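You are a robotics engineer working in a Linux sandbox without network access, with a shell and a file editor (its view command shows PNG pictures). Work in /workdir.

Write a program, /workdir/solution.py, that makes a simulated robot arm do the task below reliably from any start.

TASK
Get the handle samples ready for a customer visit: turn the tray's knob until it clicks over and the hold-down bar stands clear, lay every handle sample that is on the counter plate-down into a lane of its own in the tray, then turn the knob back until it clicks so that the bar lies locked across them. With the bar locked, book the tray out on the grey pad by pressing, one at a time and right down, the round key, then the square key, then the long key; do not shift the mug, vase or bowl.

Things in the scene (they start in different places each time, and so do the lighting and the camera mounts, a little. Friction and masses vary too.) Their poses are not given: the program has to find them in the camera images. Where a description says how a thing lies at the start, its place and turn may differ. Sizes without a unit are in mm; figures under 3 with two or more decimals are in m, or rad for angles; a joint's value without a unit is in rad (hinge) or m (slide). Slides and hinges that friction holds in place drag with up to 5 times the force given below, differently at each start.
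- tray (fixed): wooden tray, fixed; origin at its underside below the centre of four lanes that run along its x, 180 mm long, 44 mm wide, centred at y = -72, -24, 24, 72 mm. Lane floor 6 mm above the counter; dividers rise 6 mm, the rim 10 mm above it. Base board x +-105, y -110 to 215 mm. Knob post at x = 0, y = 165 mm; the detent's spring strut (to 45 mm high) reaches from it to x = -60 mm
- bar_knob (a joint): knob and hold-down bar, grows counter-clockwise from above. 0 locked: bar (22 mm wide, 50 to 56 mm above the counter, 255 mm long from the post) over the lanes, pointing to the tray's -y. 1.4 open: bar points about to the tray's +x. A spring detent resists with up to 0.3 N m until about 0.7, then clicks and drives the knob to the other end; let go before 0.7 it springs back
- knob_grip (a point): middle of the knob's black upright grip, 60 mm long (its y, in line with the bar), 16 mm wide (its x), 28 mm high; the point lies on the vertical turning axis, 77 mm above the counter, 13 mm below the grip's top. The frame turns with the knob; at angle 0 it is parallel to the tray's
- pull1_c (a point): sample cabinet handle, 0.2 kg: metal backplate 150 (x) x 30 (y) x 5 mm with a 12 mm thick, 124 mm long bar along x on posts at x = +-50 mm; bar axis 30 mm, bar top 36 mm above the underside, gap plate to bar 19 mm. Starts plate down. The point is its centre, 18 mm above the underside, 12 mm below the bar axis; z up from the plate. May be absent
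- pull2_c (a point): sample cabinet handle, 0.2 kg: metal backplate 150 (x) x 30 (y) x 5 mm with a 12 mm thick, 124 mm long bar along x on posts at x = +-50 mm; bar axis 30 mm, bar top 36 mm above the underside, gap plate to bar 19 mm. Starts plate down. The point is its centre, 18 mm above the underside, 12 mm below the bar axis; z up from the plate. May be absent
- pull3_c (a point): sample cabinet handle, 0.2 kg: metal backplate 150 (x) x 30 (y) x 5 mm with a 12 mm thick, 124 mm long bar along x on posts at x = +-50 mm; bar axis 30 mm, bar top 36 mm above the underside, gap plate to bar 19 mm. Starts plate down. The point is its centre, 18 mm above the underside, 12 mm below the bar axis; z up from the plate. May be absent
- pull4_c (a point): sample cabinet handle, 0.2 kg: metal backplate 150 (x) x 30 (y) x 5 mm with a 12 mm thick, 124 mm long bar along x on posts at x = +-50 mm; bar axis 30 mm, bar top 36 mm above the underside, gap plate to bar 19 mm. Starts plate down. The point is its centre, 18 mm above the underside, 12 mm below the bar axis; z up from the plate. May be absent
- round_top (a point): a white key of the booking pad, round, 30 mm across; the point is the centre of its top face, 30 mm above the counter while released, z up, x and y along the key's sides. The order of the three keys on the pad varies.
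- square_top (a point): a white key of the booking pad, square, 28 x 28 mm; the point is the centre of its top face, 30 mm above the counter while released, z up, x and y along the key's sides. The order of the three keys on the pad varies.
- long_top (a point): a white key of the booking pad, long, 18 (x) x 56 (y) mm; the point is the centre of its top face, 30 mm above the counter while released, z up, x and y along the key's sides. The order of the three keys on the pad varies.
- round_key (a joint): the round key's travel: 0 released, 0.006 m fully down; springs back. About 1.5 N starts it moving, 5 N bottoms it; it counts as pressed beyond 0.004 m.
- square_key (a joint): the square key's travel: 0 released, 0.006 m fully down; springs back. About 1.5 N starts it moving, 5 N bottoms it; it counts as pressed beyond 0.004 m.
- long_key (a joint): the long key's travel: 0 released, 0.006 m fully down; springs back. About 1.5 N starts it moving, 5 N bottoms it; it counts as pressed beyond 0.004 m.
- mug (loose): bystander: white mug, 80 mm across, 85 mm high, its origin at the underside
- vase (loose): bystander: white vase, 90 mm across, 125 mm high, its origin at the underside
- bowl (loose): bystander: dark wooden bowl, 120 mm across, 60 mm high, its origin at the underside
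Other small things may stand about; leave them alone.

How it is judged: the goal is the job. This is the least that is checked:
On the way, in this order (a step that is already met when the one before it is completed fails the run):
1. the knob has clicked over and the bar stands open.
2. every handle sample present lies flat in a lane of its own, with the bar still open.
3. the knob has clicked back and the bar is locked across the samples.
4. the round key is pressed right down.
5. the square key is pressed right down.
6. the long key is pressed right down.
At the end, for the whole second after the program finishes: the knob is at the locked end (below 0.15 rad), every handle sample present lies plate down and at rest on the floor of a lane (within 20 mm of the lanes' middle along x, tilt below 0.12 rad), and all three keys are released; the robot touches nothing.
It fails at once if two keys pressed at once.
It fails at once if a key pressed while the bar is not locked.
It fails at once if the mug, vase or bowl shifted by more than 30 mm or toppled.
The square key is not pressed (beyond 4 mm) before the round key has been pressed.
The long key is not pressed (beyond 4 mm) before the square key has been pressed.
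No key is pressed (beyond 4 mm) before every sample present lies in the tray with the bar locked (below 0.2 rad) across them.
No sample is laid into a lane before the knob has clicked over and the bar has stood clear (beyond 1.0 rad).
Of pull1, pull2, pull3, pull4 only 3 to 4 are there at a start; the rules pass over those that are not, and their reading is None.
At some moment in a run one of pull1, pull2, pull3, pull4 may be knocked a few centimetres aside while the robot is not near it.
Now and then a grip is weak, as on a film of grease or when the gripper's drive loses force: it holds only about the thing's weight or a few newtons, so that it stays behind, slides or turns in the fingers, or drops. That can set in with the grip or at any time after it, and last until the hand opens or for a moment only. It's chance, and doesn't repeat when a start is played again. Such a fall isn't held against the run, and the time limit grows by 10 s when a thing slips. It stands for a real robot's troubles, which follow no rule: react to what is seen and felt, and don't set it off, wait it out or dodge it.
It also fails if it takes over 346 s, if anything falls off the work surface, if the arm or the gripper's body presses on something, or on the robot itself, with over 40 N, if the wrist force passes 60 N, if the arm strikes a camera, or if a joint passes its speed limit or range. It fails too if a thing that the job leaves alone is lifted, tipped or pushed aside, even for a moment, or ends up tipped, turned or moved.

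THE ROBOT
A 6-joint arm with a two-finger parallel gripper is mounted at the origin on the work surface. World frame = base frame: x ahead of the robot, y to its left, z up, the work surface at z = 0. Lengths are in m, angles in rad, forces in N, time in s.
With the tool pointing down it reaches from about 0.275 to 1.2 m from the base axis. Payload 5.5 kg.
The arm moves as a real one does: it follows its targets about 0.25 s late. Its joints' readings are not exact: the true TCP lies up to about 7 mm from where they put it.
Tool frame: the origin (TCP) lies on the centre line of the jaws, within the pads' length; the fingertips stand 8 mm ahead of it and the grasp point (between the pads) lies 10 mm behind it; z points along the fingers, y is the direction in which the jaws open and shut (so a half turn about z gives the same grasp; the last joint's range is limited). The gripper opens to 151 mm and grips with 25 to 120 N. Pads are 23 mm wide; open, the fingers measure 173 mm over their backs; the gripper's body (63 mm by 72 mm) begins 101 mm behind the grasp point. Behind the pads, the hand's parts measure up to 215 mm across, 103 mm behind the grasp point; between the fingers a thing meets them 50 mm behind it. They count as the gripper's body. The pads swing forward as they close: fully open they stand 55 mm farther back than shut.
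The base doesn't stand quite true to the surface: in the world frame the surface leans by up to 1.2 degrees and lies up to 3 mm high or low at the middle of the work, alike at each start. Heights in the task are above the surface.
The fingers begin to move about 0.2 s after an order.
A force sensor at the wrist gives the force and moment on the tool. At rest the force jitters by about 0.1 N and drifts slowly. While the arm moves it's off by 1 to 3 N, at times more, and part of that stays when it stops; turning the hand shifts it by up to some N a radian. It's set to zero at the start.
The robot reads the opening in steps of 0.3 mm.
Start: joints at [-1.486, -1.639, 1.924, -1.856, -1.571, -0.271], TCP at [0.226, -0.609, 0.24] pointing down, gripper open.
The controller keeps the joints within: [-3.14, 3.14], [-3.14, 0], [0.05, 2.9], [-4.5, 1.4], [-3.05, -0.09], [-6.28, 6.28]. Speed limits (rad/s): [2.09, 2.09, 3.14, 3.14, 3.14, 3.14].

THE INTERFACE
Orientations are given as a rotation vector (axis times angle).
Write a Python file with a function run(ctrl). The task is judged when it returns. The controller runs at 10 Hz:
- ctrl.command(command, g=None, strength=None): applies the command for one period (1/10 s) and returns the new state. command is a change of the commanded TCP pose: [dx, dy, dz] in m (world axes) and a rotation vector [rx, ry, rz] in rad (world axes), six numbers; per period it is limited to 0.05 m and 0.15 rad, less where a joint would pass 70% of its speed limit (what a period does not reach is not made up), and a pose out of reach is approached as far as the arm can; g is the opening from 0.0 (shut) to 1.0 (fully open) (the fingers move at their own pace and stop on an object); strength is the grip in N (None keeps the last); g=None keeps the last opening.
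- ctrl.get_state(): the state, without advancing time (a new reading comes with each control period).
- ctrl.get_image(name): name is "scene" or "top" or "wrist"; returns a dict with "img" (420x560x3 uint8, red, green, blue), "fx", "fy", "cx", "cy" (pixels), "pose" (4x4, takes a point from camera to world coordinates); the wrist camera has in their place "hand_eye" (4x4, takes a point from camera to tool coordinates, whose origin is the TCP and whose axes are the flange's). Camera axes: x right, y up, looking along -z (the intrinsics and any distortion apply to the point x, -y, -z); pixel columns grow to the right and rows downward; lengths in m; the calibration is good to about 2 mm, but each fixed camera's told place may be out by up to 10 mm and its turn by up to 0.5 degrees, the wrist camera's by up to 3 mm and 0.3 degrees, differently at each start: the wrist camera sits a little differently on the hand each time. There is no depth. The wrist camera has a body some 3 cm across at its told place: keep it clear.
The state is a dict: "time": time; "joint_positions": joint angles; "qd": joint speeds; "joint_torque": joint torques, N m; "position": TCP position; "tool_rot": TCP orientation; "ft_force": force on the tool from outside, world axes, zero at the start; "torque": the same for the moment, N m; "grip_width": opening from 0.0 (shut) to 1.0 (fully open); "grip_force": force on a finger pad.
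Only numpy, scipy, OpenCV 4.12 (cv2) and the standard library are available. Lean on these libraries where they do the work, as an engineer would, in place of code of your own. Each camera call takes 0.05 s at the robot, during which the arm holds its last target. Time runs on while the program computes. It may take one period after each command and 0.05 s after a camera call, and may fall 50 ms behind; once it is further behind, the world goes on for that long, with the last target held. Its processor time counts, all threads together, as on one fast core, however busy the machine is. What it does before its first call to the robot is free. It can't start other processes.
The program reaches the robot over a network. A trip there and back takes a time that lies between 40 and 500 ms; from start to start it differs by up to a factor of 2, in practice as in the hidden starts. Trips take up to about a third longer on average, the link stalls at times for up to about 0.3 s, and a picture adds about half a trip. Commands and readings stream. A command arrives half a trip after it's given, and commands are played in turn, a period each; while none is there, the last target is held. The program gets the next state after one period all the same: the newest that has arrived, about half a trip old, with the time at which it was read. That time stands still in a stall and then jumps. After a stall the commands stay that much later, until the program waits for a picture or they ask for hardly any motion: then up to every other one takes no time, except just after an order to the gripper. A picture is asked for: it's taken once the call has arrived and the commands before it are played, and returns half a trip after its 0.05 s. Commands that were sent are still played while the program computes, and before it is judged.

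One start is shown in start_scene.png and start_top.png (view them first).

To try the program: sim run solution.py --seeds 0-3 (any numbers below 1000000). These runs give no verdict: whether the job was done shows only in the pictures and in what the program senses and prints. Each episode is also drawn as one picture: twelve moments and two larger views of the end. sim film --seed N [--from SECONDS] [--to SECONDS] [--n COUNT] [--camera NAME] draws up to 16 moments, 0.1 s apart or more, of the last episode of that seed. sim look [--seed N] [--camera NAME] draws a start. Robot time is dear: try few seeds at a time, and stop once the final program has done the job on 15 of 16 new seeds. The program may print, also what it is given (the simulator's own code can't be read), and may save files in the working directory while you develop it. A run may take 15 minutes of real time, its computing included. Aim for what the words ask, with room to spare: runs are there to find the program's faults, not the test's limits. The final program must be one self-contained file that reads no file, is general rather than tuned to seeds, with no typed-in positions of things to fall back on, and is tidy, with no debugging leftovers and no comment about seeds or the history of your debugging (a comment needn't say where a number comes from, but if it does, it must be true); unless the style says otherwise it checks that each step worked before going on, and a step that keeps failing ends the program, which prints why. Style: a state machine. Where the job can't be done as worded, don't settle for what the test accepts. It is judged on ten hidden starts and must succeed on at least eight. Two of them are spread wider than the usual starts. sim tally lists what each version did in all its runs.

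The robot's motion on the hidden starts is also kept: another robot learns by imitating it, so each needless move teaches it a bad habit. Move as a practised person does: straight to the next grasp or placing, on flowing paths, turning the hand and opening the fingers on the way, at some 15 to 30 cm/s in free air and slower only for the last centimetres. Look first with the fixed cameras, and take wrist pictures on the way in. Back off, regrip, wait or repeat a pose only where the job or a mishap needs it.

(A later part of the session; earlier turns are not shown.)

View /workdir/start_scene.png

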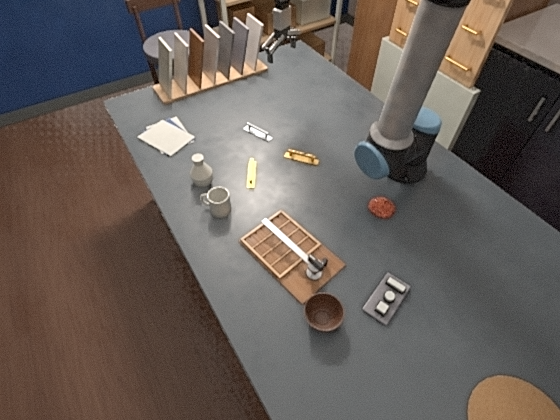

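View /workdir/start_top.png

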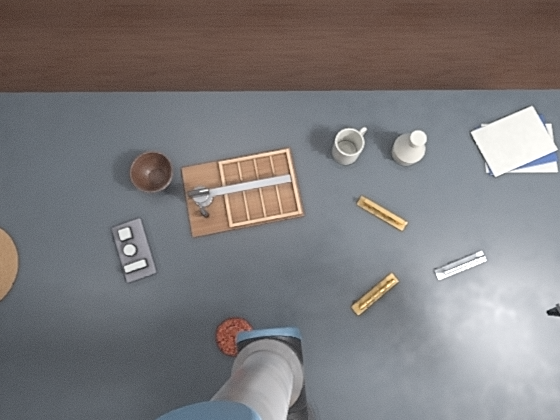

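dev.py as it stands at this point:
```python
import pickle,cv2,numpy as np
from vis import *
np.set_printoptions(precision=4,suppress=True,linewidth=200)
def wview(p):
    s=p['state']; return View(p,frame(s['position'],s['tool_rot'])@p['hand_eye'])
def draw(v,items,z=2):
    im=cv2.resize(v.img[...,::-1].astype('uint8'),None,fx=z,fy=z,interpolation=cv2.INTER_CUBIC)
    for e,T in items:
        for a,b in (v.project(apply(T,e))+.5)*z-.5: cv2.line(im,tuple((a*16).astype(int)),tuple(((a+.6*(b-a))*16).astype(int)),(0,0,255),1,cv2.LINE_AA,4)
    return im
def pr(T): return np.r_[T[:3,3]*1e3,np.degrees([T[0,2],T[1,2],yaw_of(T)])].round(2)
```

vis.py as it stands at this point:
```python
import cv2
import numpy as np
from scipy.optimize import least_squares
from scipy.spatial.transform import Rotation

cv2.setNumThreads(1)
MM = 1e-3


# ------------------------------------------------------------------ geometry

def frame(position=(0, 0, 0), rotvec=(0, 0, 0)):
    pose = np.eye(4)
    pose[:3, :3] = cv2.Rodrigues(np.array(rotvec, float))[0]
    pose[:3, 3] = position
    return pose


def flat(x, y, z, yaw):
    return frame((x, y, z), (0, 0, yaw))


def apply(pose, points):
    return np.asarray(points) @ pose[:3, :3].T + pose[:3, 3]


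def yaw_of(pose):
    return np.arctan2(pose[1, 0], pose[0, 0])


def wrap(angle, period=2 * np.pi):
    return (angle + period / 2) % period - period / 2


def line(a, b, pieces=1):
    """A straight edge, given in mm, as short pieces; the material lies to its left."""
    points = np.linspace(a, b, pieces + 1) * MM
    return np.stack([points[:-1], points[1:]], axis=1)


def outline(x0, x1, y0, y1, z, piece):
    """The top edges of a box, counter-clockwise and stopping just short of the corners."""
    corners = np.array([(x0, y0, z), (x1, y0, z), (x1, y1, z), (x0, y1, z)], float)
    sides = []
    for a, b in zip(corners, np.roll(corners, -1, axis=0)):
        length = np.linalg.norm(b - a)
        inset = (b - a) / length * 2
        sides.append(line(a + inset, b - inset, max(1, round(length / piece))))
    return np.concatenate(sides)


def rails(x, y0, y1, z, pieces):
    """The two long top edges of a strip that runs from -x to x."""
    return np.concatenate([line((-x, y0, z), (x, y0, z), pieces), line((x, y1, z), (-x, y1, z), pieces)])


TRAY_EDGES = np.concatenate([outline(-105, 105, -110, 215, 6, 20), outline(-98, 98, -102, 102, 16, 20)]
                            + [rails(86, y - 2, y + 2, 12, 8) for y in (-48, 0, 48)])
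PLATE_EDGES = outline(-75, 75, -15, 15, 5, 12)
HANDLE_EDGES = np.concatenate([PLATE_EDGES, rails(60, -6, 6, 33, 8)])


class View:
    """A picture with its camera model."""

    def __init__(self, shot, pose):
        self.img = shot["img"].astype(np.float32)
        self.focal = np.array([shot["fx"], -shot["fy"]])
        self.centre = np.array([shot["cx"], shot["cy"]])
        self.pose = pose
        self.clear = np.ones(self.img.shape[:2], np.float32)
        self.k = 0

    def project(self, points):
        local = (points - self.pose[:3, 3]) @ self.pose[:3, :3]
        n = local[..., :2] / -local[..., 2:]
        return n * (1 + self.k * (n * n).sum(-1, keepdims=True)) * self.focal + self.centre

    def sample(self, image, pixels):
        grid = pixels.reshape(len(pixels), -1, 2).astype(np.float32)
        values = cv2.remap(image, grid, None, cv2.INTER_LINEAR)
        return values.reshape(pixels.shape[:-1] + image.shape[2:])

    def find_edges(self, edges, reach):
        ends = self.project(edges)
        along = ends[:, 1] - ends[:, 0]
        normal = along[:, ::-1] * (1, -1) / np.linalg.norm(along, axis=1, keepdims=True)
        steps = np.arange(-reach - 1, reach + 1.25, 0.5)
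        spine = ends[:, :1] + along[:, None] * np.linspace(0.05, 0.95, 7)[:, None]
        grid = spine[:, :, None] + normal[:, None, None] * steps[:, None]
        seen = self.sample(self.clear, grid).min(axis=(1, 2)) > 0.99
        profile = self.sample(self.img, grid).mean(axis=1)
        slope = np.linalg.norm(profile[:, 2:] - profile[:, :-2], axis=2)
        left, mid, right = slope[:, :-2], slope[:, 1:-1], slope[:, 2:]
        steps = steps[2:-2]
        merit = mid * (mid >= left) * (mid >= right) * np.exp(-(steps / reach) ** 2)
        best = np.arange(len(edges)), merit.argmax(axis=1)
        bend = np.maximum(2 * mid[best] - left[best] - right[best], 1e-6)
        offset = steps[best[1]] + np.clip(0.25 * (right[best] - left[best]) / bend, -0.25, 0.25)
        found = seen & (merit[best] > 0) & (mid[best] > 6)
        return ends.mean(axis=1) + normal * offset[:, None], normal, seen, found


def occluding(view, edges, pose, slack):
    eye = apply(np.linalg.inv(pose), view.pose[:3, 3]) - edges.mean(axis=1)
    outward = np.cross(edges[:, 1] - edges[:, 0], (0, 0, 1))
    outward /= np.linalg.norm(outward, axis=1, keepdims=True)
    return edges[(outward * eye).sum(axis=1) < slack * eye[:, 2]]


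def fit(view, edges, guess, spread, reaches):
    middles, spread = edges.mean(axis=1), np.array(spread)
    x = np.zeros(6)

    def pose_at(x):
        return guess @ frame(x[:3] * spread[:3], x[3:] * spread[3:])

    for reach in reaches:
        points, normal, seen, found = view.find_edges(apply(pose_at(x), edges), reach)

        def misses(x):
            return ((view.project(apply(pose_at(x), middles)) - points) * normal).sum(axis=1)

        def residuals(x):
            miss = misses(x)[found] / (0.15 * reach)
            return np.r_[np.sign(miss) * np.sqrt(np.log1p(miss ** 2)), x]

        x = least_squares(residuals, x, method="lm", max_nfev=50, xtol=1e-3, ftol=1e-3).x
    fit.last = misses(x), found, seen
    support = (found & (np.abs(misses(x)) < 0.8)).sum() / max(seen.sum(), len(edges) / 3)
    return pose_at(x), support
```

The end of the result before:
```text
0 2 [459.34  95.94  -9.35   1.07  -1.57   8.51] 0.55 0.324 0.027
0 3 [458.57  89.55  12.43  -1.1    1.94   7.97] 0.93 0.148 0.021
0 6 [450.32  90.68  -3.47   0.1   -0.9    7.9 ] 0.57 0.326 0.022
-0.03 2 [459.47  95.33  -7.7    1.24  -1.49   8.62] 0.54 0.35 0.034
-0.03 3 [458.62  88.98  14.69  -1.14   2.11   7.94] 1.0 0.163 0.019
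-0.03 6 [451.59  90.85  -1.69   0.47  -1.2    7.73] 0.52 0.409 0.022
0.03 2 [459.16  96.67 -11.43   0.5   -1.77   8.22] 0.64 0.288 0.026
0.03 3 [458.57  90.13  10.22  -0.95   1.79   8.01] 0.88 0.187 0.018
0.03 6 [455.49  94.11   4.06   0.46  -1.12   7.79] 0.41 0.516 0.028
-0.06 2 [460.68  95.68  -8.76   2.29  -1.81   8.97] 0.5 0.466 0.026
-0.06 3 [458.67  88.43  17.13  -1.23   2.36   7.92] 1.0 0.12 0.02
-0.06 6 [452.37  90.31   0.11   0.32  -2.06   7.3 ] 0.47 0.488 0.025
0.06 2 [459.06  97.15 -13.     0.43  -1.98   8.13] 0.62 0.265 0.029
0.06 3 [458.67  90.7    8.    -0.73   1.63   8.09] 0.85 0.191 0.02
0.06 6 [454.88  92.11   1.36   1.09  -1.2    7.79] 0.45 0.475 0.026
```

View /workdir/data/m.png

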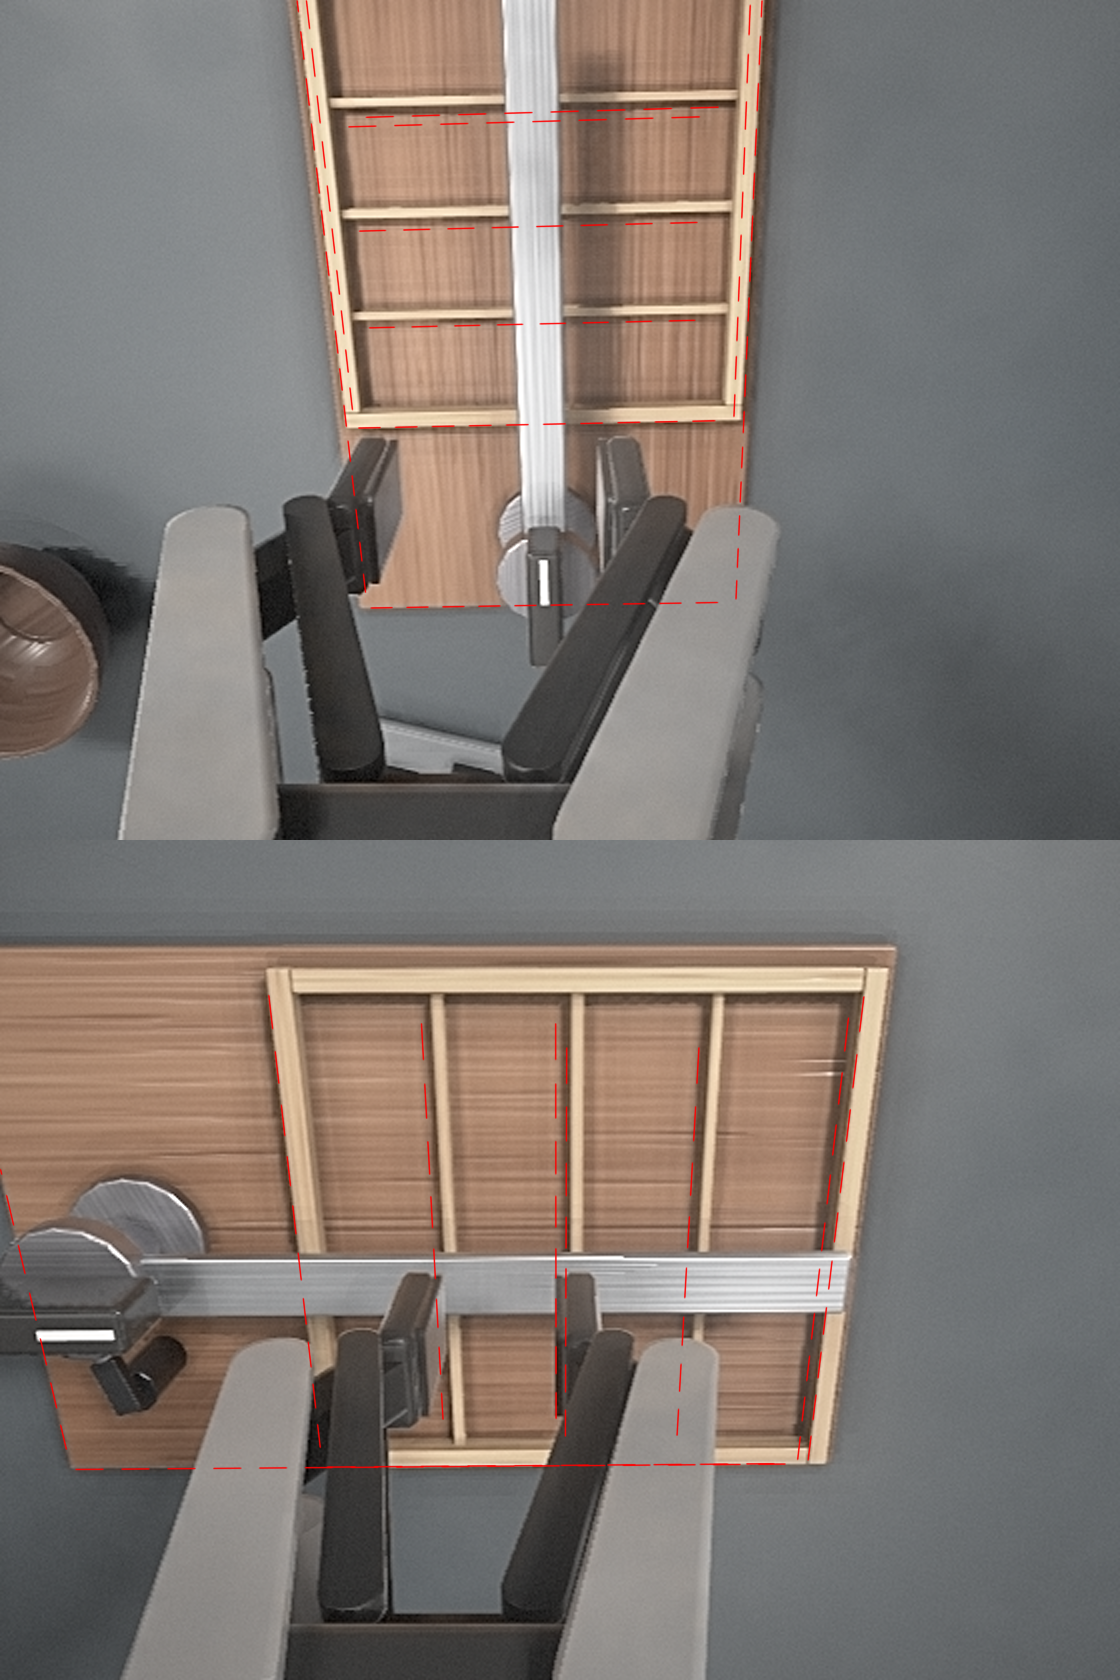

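```bash
cd /workdir; python3 - <<'E'
from dev import *
L,P=pickle.load(open('data/p1.pkl','rb'))
def rect(v,T,z,cell=.0005,r=(-.13,.13,-.13,.24)):
    xs=np.arange(r[1],r[0],-cell); ys=np.arange(r[3],r[2],-cell); Y,X=np.meshgrid(ys,xs)
    return v.sample(v.img,v.project(apply(T,np.stack([X,Y,0*X+z],-1))))[...,::-1].astype('uint8')
v=wview(P[6])
px=np.array([(268,128),(888,128),(828,622),(897,105),(74,628),(438,155),(578,155),(718,155),(459,602)])/2-.25
def res(x):
    T=frame(x[:3],x[3:6]); a,b=x[6:8]
    M=np.array([(a,b,16),(a,-b,16),(-a,-b,16),(105,-110,6),(-105,215,6),(90,48,12),(90,0,12),(90,-48,12),(-90,48,12)])*MM
    return (v.project(apply(T,M))-px).ravel()
r=least_squares(res,[.458,.1,0,0,0,.14,98,104]); print(r.x,r.fun.round(1))
T=frame(r.x[:3],r.x[3:6]); print(pr(T))
out=[]
for i in (6,2,3):
    im=rect(wview(P[i]),T,.016).copy()
    for y in (-104,-96,96,104): cv2.line(im,(int((240-y)*2),0),(int((240-y)*2),90),(0,0,255),1)
    for x in (-98,-90,90,98): cv2.line(im,(300,int((130-x)*2)),(400,int((130-x)*2)),(0,0,255),1)
    out.append(im)
cv2.imwrite('data/m.png',cv2.resize(np.vstack(out),None,fx=1.3,fy=1.3))
E
```

View /workdir/data/m.png

```text
[  0.458    0.0853   0.0059   0.0101  -0.002    0.1414  98.5135 104.5633] [-0.5  0.6  0.3 -0.1 -0.9  0.5 -0.2  0.7  0.  -0.2  0.3 -0.4  0.1 -0.6 -0.2 -0.8  1.1  0.4]
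[458.    85.26   5.92  -0.07  -0.58   8.1 ]
```

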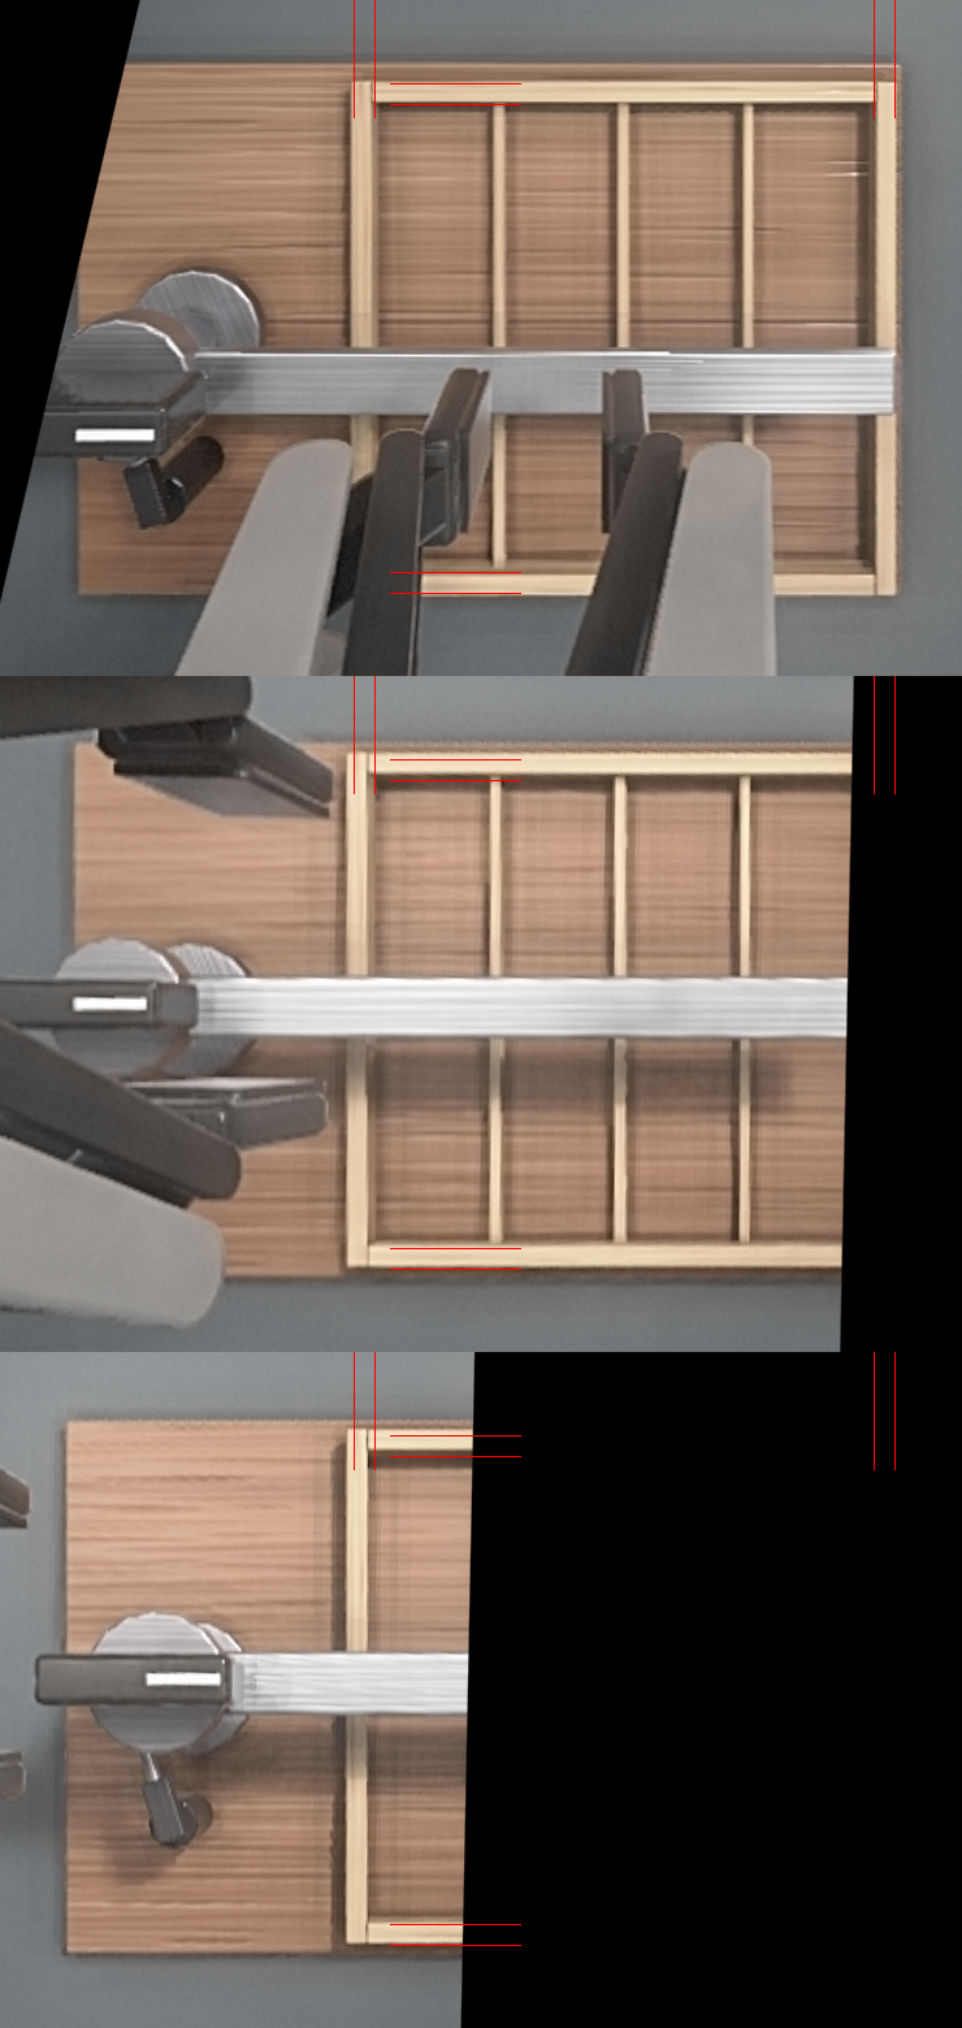

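```bash
cd /workdir; python3 - <<'E'
s=open('vis.py').read()
s=s.replace("outline(-98, 98, -102, 102, 16, 20)]","outline(-98, 98, -104, 104, 16, 20)]")
s=s.replace("def find_edges(self, edges, reach):","def find_edges(self, edges, reach, tint=None):")
s=s.replace("""        slope = np.linalg.norm(profile[:, 2:] - profile[:, :-2], axis=2)
""","""        change = profile[:, 2:] - profile[:, :-2]
        slope = np.linalg.norm(change, axis=2) if tint is None else (change * tint[:, None]).sum(axis=2)
""")
s=s.replace("def fit(view, edges, guess, spread, reaches):","def fit(view, edges, guess, spread, reaches, tint=None):").replace("edges), reach)","edges), reach, tint)")
open('vis.py','w').write(s)
E
python3 - <<'E'
from dev import *
L,P=pickle.load(open('data/p1.pkl','rb'))
out=[]
for k in (.06,.03,0,-.03,-.06,-.09):
  for i in (2,3,6):
    v=wview(P[i]); v.k=k; T=frame([0.458,0.0853,0.0059],[0.0101,-0.002,0.1414])
    E=occluding(v,TRAY_EDGES,T,.1)
    tint=np.where(E[:,0,2:]<.01,[[1,0,-1]],[[.5,.8,.4]])
    T,s=fit(v,E,T,[.02,.02,.01,.02,.02,.05],(8,5,3,2,2,2),tint)
    m,f,se=fit.last
    print(k,i,pr(T),round(s,2),np.median(abs(m[f])).round(3))
    if k==0: out.append(draw(v,[(E,T)]))
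cv2.imwrite('data/m.png',np.vstack([out[0],out[2]]))
E
```

```text
0.06 2 [459.38  88.54   5.1   -0.12  -0.78   8.01] 0.86 0.204
0.06 3 [458.75  89.38   3.57  -0.38  -0.96   8.04] 0.93 0.126
0.06 6 [457.84  85.83   5.94   0.06  -0.83   8.08] 0.7 0.31
0.03 2 [459.44  87.99   6.8   -0.17  -0.56   8.01] 0.87 0.156
0.03 3 [458.79  88.82   5.97  -0.46  -0.66   8.01] 0.96 0.092
0.03 6 [458.32  85.83   7.1   -0.03  -0.75   8.09] 0.71 0.282
0 2 [459.49  87.42   8.55  -0.3   -0.33   8.02] 0.87 0.154
0 3 [458.84  88.27   8.01  -0.53  -0.46   8.01] 0.93 0.087
0 6 [458.83  85.92   8.18  -0.18  -0.46   8.1 ] 0.76 0.139
-0.03 2 [459.52  86.85  10.28  -0.34  -0.15   8.04] 0.86 0.146
-0.03 3 [458.94  87.73  10.27  -0.58  -0.23   8.02] 0.91 0.219
-0.03 6 [459.38  85.98   9.61  -0.17  -0.85   7.98] 0.75 0.156
-0.06 2 [459.63  86.29  12.07  -0.33   0.08   8.1 ] 0.78 0.244
-0.06 3 [459.7   87.32  12.44  -0.19   0.08   8.13] 0.85 0.264
-0.06 6 [459.8   85.99  10.61  -0.24  -0.74   8.06] 0.7 0.194
-0.09 2 [459.61  85.98  13.11  -0.95   0.14   7.91] 0.67 0.345
-0.09 3 [459.83  86.77  14.63  -0.33   0.24   8.1 ] 0.72 0.197
-0.09 6 [460.23  86.03  11.55  -0.28  -0.58   8.06] 0.64 0.272
```

```bash
cd /workdir; python3 - <<'E'
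from dev import *
D=[pickle.load(open(f'data/start{i:02d}.pkl','rb')) for i in range(24)]
def fingers(z=-47,w=75.5):
    right=np.concatenate([line((9,w,z),(-9,w,z),3),line((-11.5,w,z-2),(-11.5,w,z-10),1),line((11.5,w+9,z),(11.5,w+4,z),1),line((11.5,w+11,z-24),(11.5,w+11,z-4),3)])
    return np.concatenate([right,right[:,::-1]*(1,-1,1)])
E=fingers(); out=[]; M=[];X=[]
for i,d in enumerate(D):
    v=View(d['wrist'],d['wrist']['hand_eye'])
    T,s=fit(v,E,np.eye(4),[.002,.002,.002,.002,.002,.003],(12,8,4,2),-np.ones((len(E),3))*.58)
    m,f,se=fit.last; M.append(np.where(f,m,np.nan)); X.append(apply(T,[0,0,-.047])*1e3+[0,0,47])
    print(i,X[-1].round(1),pr(T)[3:],round(s,2))
    if i in(0,2,14): out.append(draw(v,[(E,T)],3)[720:1020])
print(np.nanmedian(M,0).round(2),np.nanstd(M,0).round(2),np.mean(X,0),np.std(X,0))
cv2.imwrite('data/m.png',np.vstack(out))
E
```

View /workdir/data/m.png

```text
0 [-2.1 -2.2 -2. ] [0.   0.01 0.06] 0.73
1 [-2.5  0.6 -2.6] [ 0.   -0.01 -0.  ] 0.75
2 [-2.1  0.8 -1.9] [ 0.01 -0.06 -0.21] 0.69
3 [-0.8  0.1 -3.4] [0.01 0.08 0.25] 0.73
4 [1.  0.6 0. ] [0.   0.08 0.3 ] 0.75
5 [-0.8 -0.1  1.1] [-0.    0.02  0.07] 0.69
6 [-1.   0.8 -3.4] [0.   0.03 0.14] 0.75
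7 [-1.3 -0.6 -2.6] [0.   0.05 0.18] 0.73
8 [-0.7 -0.9 -2.4] [ 0.01 -0.05 -0.17] 0.6
9 [-0.8  1.1 -2.1] [0.01 0.04 0.16] 0.75
10 [-3.6  0.7 -1.5] [0.   0.04 0.12] 0.75
11 [-2.8 -2.4 -0.9] [ 0.01 -0.02 -0.08] 0.67
12 [-0.7  0.9 -1.3] [ 0.01 -0.05 -0.21] 0.69
13 [-0.4 -0.5 -3.2] [-0.01  0.01  0.08] 0.73
14 [-2.3  0.7 -2.7] [0.01 0.1  0.32] 0.75
15 [-5.   0.1  4. ] [ 0.02 -0.08 -0.26] 0.69
16 [-1.1 -0.5 -3.1] [0.01 0.01 0.03] 0.73
17 [ 1.  -0.5 -3.1] [-0.    0.09  0.32] 0.67
18 [-2.  -1.7 -1.5] [0.01 0.06 0.17] 0.73
19 [-2.4  0.  -4.5] [0.   0.03 0.13] 0.73
20 [-0.9 -0.3 -3.6] [-0.    0.01  0.05] 0.73
21 [-0.   0.4 -2.5] [0.   0.11 0.36] 0.75
22 [-1.  -0.5 -2.5] [ 0.   -0.    0.03] 0.6
23 [-2.2  0.6 -1.1] [0.01 0.08 0.22] 0.75
[-0.   -0.06 -0.06 -1.9   0.06 -0.01 -0.04 -0.09 -0.01  0.01  0.01 -1.71  1.86  0.02  0.02 -0.02] [0.06 0.08 0.13 0.93 0.54 0.1  0.08 0.08 0.53 0.09 0.45 1.   0.85 0.1  0.56 0.39] [-1.4352 -0.1196 -1.9453] [1.3259 0.9385 1.7195]
```

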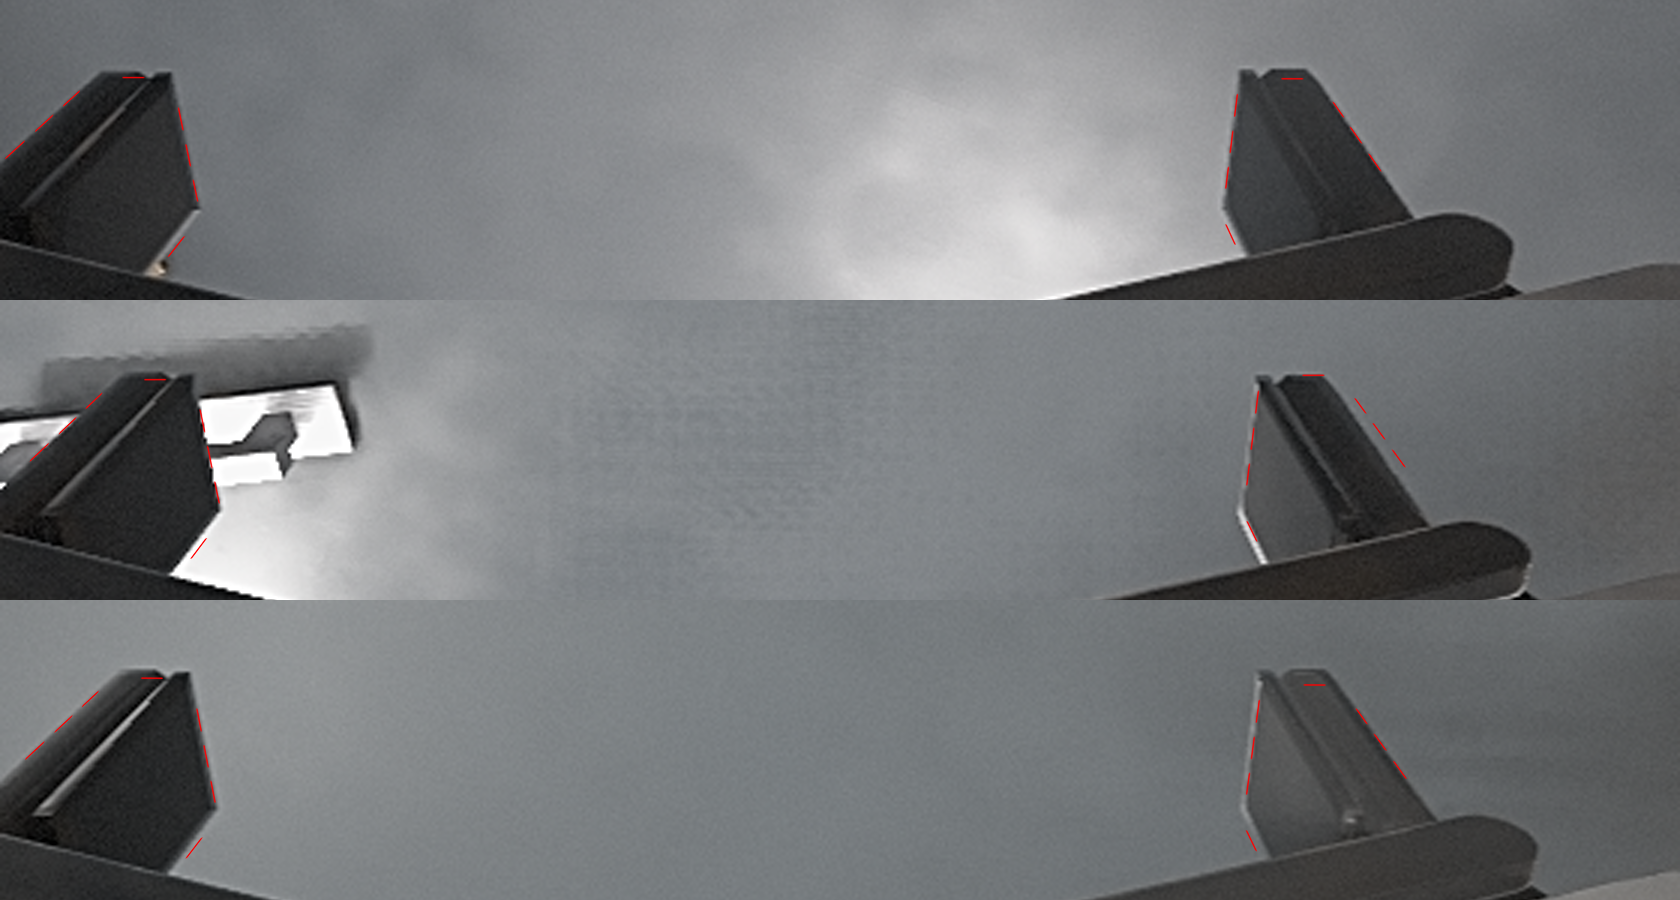

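```bash
cd /workdir; python3 - <<'E'
from dev import *
D=[pickle.load(open(f'data/start{i:02d}.pkl','rb')) for i in range(24)]
V=[View(d['wrist'],d['wrist']['hand_eye']) for d in D]
def fingers(p,z=-47,w=75.5):
    a,b,l1,l2=p
    right=np.concatenate([line((9,w,z),(-9,w,z),3),line((-a,w,z-2),(-a,w,z-10),2),line((a,w+8,z),(a,w+4.5,z),1),line((a,w+b,z-22),(a,w+b,z-4),3),
        line((12,45,l1),(12,75,l2),3)])
    return np.concatenate([right,right[:,::-1]*(1,-1,1)])
# link edge guess
v=V[0]
for px in ((1070/3,297/3+240),(1430/3,215/3+240)):
    d=v.pose[:3,:3]@np.r_[(np.array(px)-v.centre)/v.focal,-1]; t=(0.012-v.pose[0,3])/d[0]; print(v.pose[:3,3]+t*d)
p=np.array([11.5,9.6,-94,-85.])
for it in range(5):
    E=fingers(p); obs=[];X=[]
    for v in V:
        T,s=fit(v,E,np.eye(4),[.002,.002,.002,.002,.002,.003],(12,8,5,3),-np.ones((len(E),3))*.58)
        obs.append((T,)+v.find_edges(apply(T,E),4 if it else 10,-np.ones((len(E),3))*.58)); X.append(np.r_[apply(T,[0,0,-.047])*1e3+[0,0,47],pr(T)[3:],s])
    def res(x):
        mid=fingers(x[:4]).mean(1); r=[]
        for j,(v,(T,pt,n,se,f)) in enumerate(zip(V,obs)):
            r.append((((v.project(apply(T,mid)+x[4+3*j:7+3*j]*MM)-pt)*n).sum(1))[f])
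        return np.concatenate(r)
    p=least_squares(res,np.r_[p,np.zeros(72)],loss='cauchy',f_scale=.3 if it else 2).x[:4]; print(p,np.mean(X,0),np.std(X,0))
print(np.array(X).round(2))
cv2.imwrite('data/m.png',np.vstack([draw(V[i],[(E,obs[i][0])],3)[720:1120] for i in (0,2,14)]))
E
```

View /workdir/data/m.png

```text
[ 0.012   0.041  -0.1018]
[ 0.012   0.0845 -0.0869]
[ 11.3911   9.4155 -96.9608 -88.0371] [-0.028  -0.0115 -2.5298  0.01   -0.0004  0.0042  0.6467] [1.2786 0.9607 1.5135 0.0247 0.0267 0.0937 0.0792]
[ 11.4335   9.5152 -96.9425 -87.9467] [ 0.2279 -0.0604 -2.2456 -0.0013 -0.0062 -0.0487  0.9184] [1.2416 0.9817 1.5462 0.0362 0.0263 0.1063 0.1079]
[ 11.429    9.547  -96.9364 -87.9389] [ 0.1507 -0.057  -2.2115  0.0033 -0.0025 -0.0463  0.8698] [1.2404 0.9846 1.5702 0.0348 0.026  0.1074 0.1009]
[ 11.4283   9.5505 -96.9343 -87.9374] [ 0.1367 -0.0577 -2.2009  0.0025 -0.0033 -0.0458  0.8681] [1.2395 0.9856 1.5738 0.0346 0.0253 0.109  0.0997]
[ 11.428    9.5523 -96.9331 -87.9393] [ 0.1348 -0.0568 -2.1984  0.0029 -0.0038 -0.0458  0.8681] [1.2396 0.9858 1.5736 0.0342 0.0253 0.1088 0.0997]
[[-0.58 -2.22 -2.23  0.02 -0.02 -0.14  0.92]
 [-0.96  0.6  -2.74  0.04 -0.05 -0.21  0.92]
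 [-1.38  0.72 -1.85 -0.04  0.03  0.07  0.88]
 [ 1.02  0.09 -3.33 -0.01 -0.01 -0.1   0.92]
 [ 2.47  0.61 -0.02 -0.01  0.03  0.08  1.  ]
 [ 0.81 -0.18  0.69 -0.02 -0.04 -0.2   0.83]
 [ 0.61  0.69 -3.74  0.03 -0.02 -0.14  0.92]
 [ 0.44 -0.64 -2.54 -0.02 -0.02 -0.17  0.96]
 [-0.1  -1.07 -2.44 -0.04  0.04  0.1   0.88]
 [ 0.78  1.11 -2.35  0.09  0.   -0.03  0.92]
 [-1.64  0.75 -1.3  -0.04  0.01  0.07  0.88]
 [-1.17 -2.16 -0.6   0.01 -0.05 -0.21  0.96]
 [ 0.99  1.86 -3.31  0.01  0.02 -0.    0.88]
 [ 1.33 -0.5  -3.18  0.   -0.02 -0.05  0.83]
 [-0.36  0.74 -2.7   0.02 -0.01 -0.08  0.79]
 [-2.31 -0.39  2.48  0.02 -0.03 -0.13  0.46]
 [-1.1  -0.56 -3.06  0.03  0.02  0.01  0.92]
 [ 2.59 -0.53 -3.33  0.05  0.03  0.12  0.88]
 [-0.31 -1.64 -1.53  0.04  0.01  0.08  0.92]
 [-0.58  0.05 -4.32 -0.03  0.01  0.11  0.83]
 [ 1.03 -0.36 -3.37 -0.06 -0.02 -0.08  0.79]
 [ 1.81  0.45 -2.5  -0.    0.01 -0.05  0.83]
 [ 0.23  0.57 -4.37 -0.03  0.01  0.03  0.83]
 [-0.37  0.62 -1.11  0.01 -0.02 -0.18  0.92]]
```

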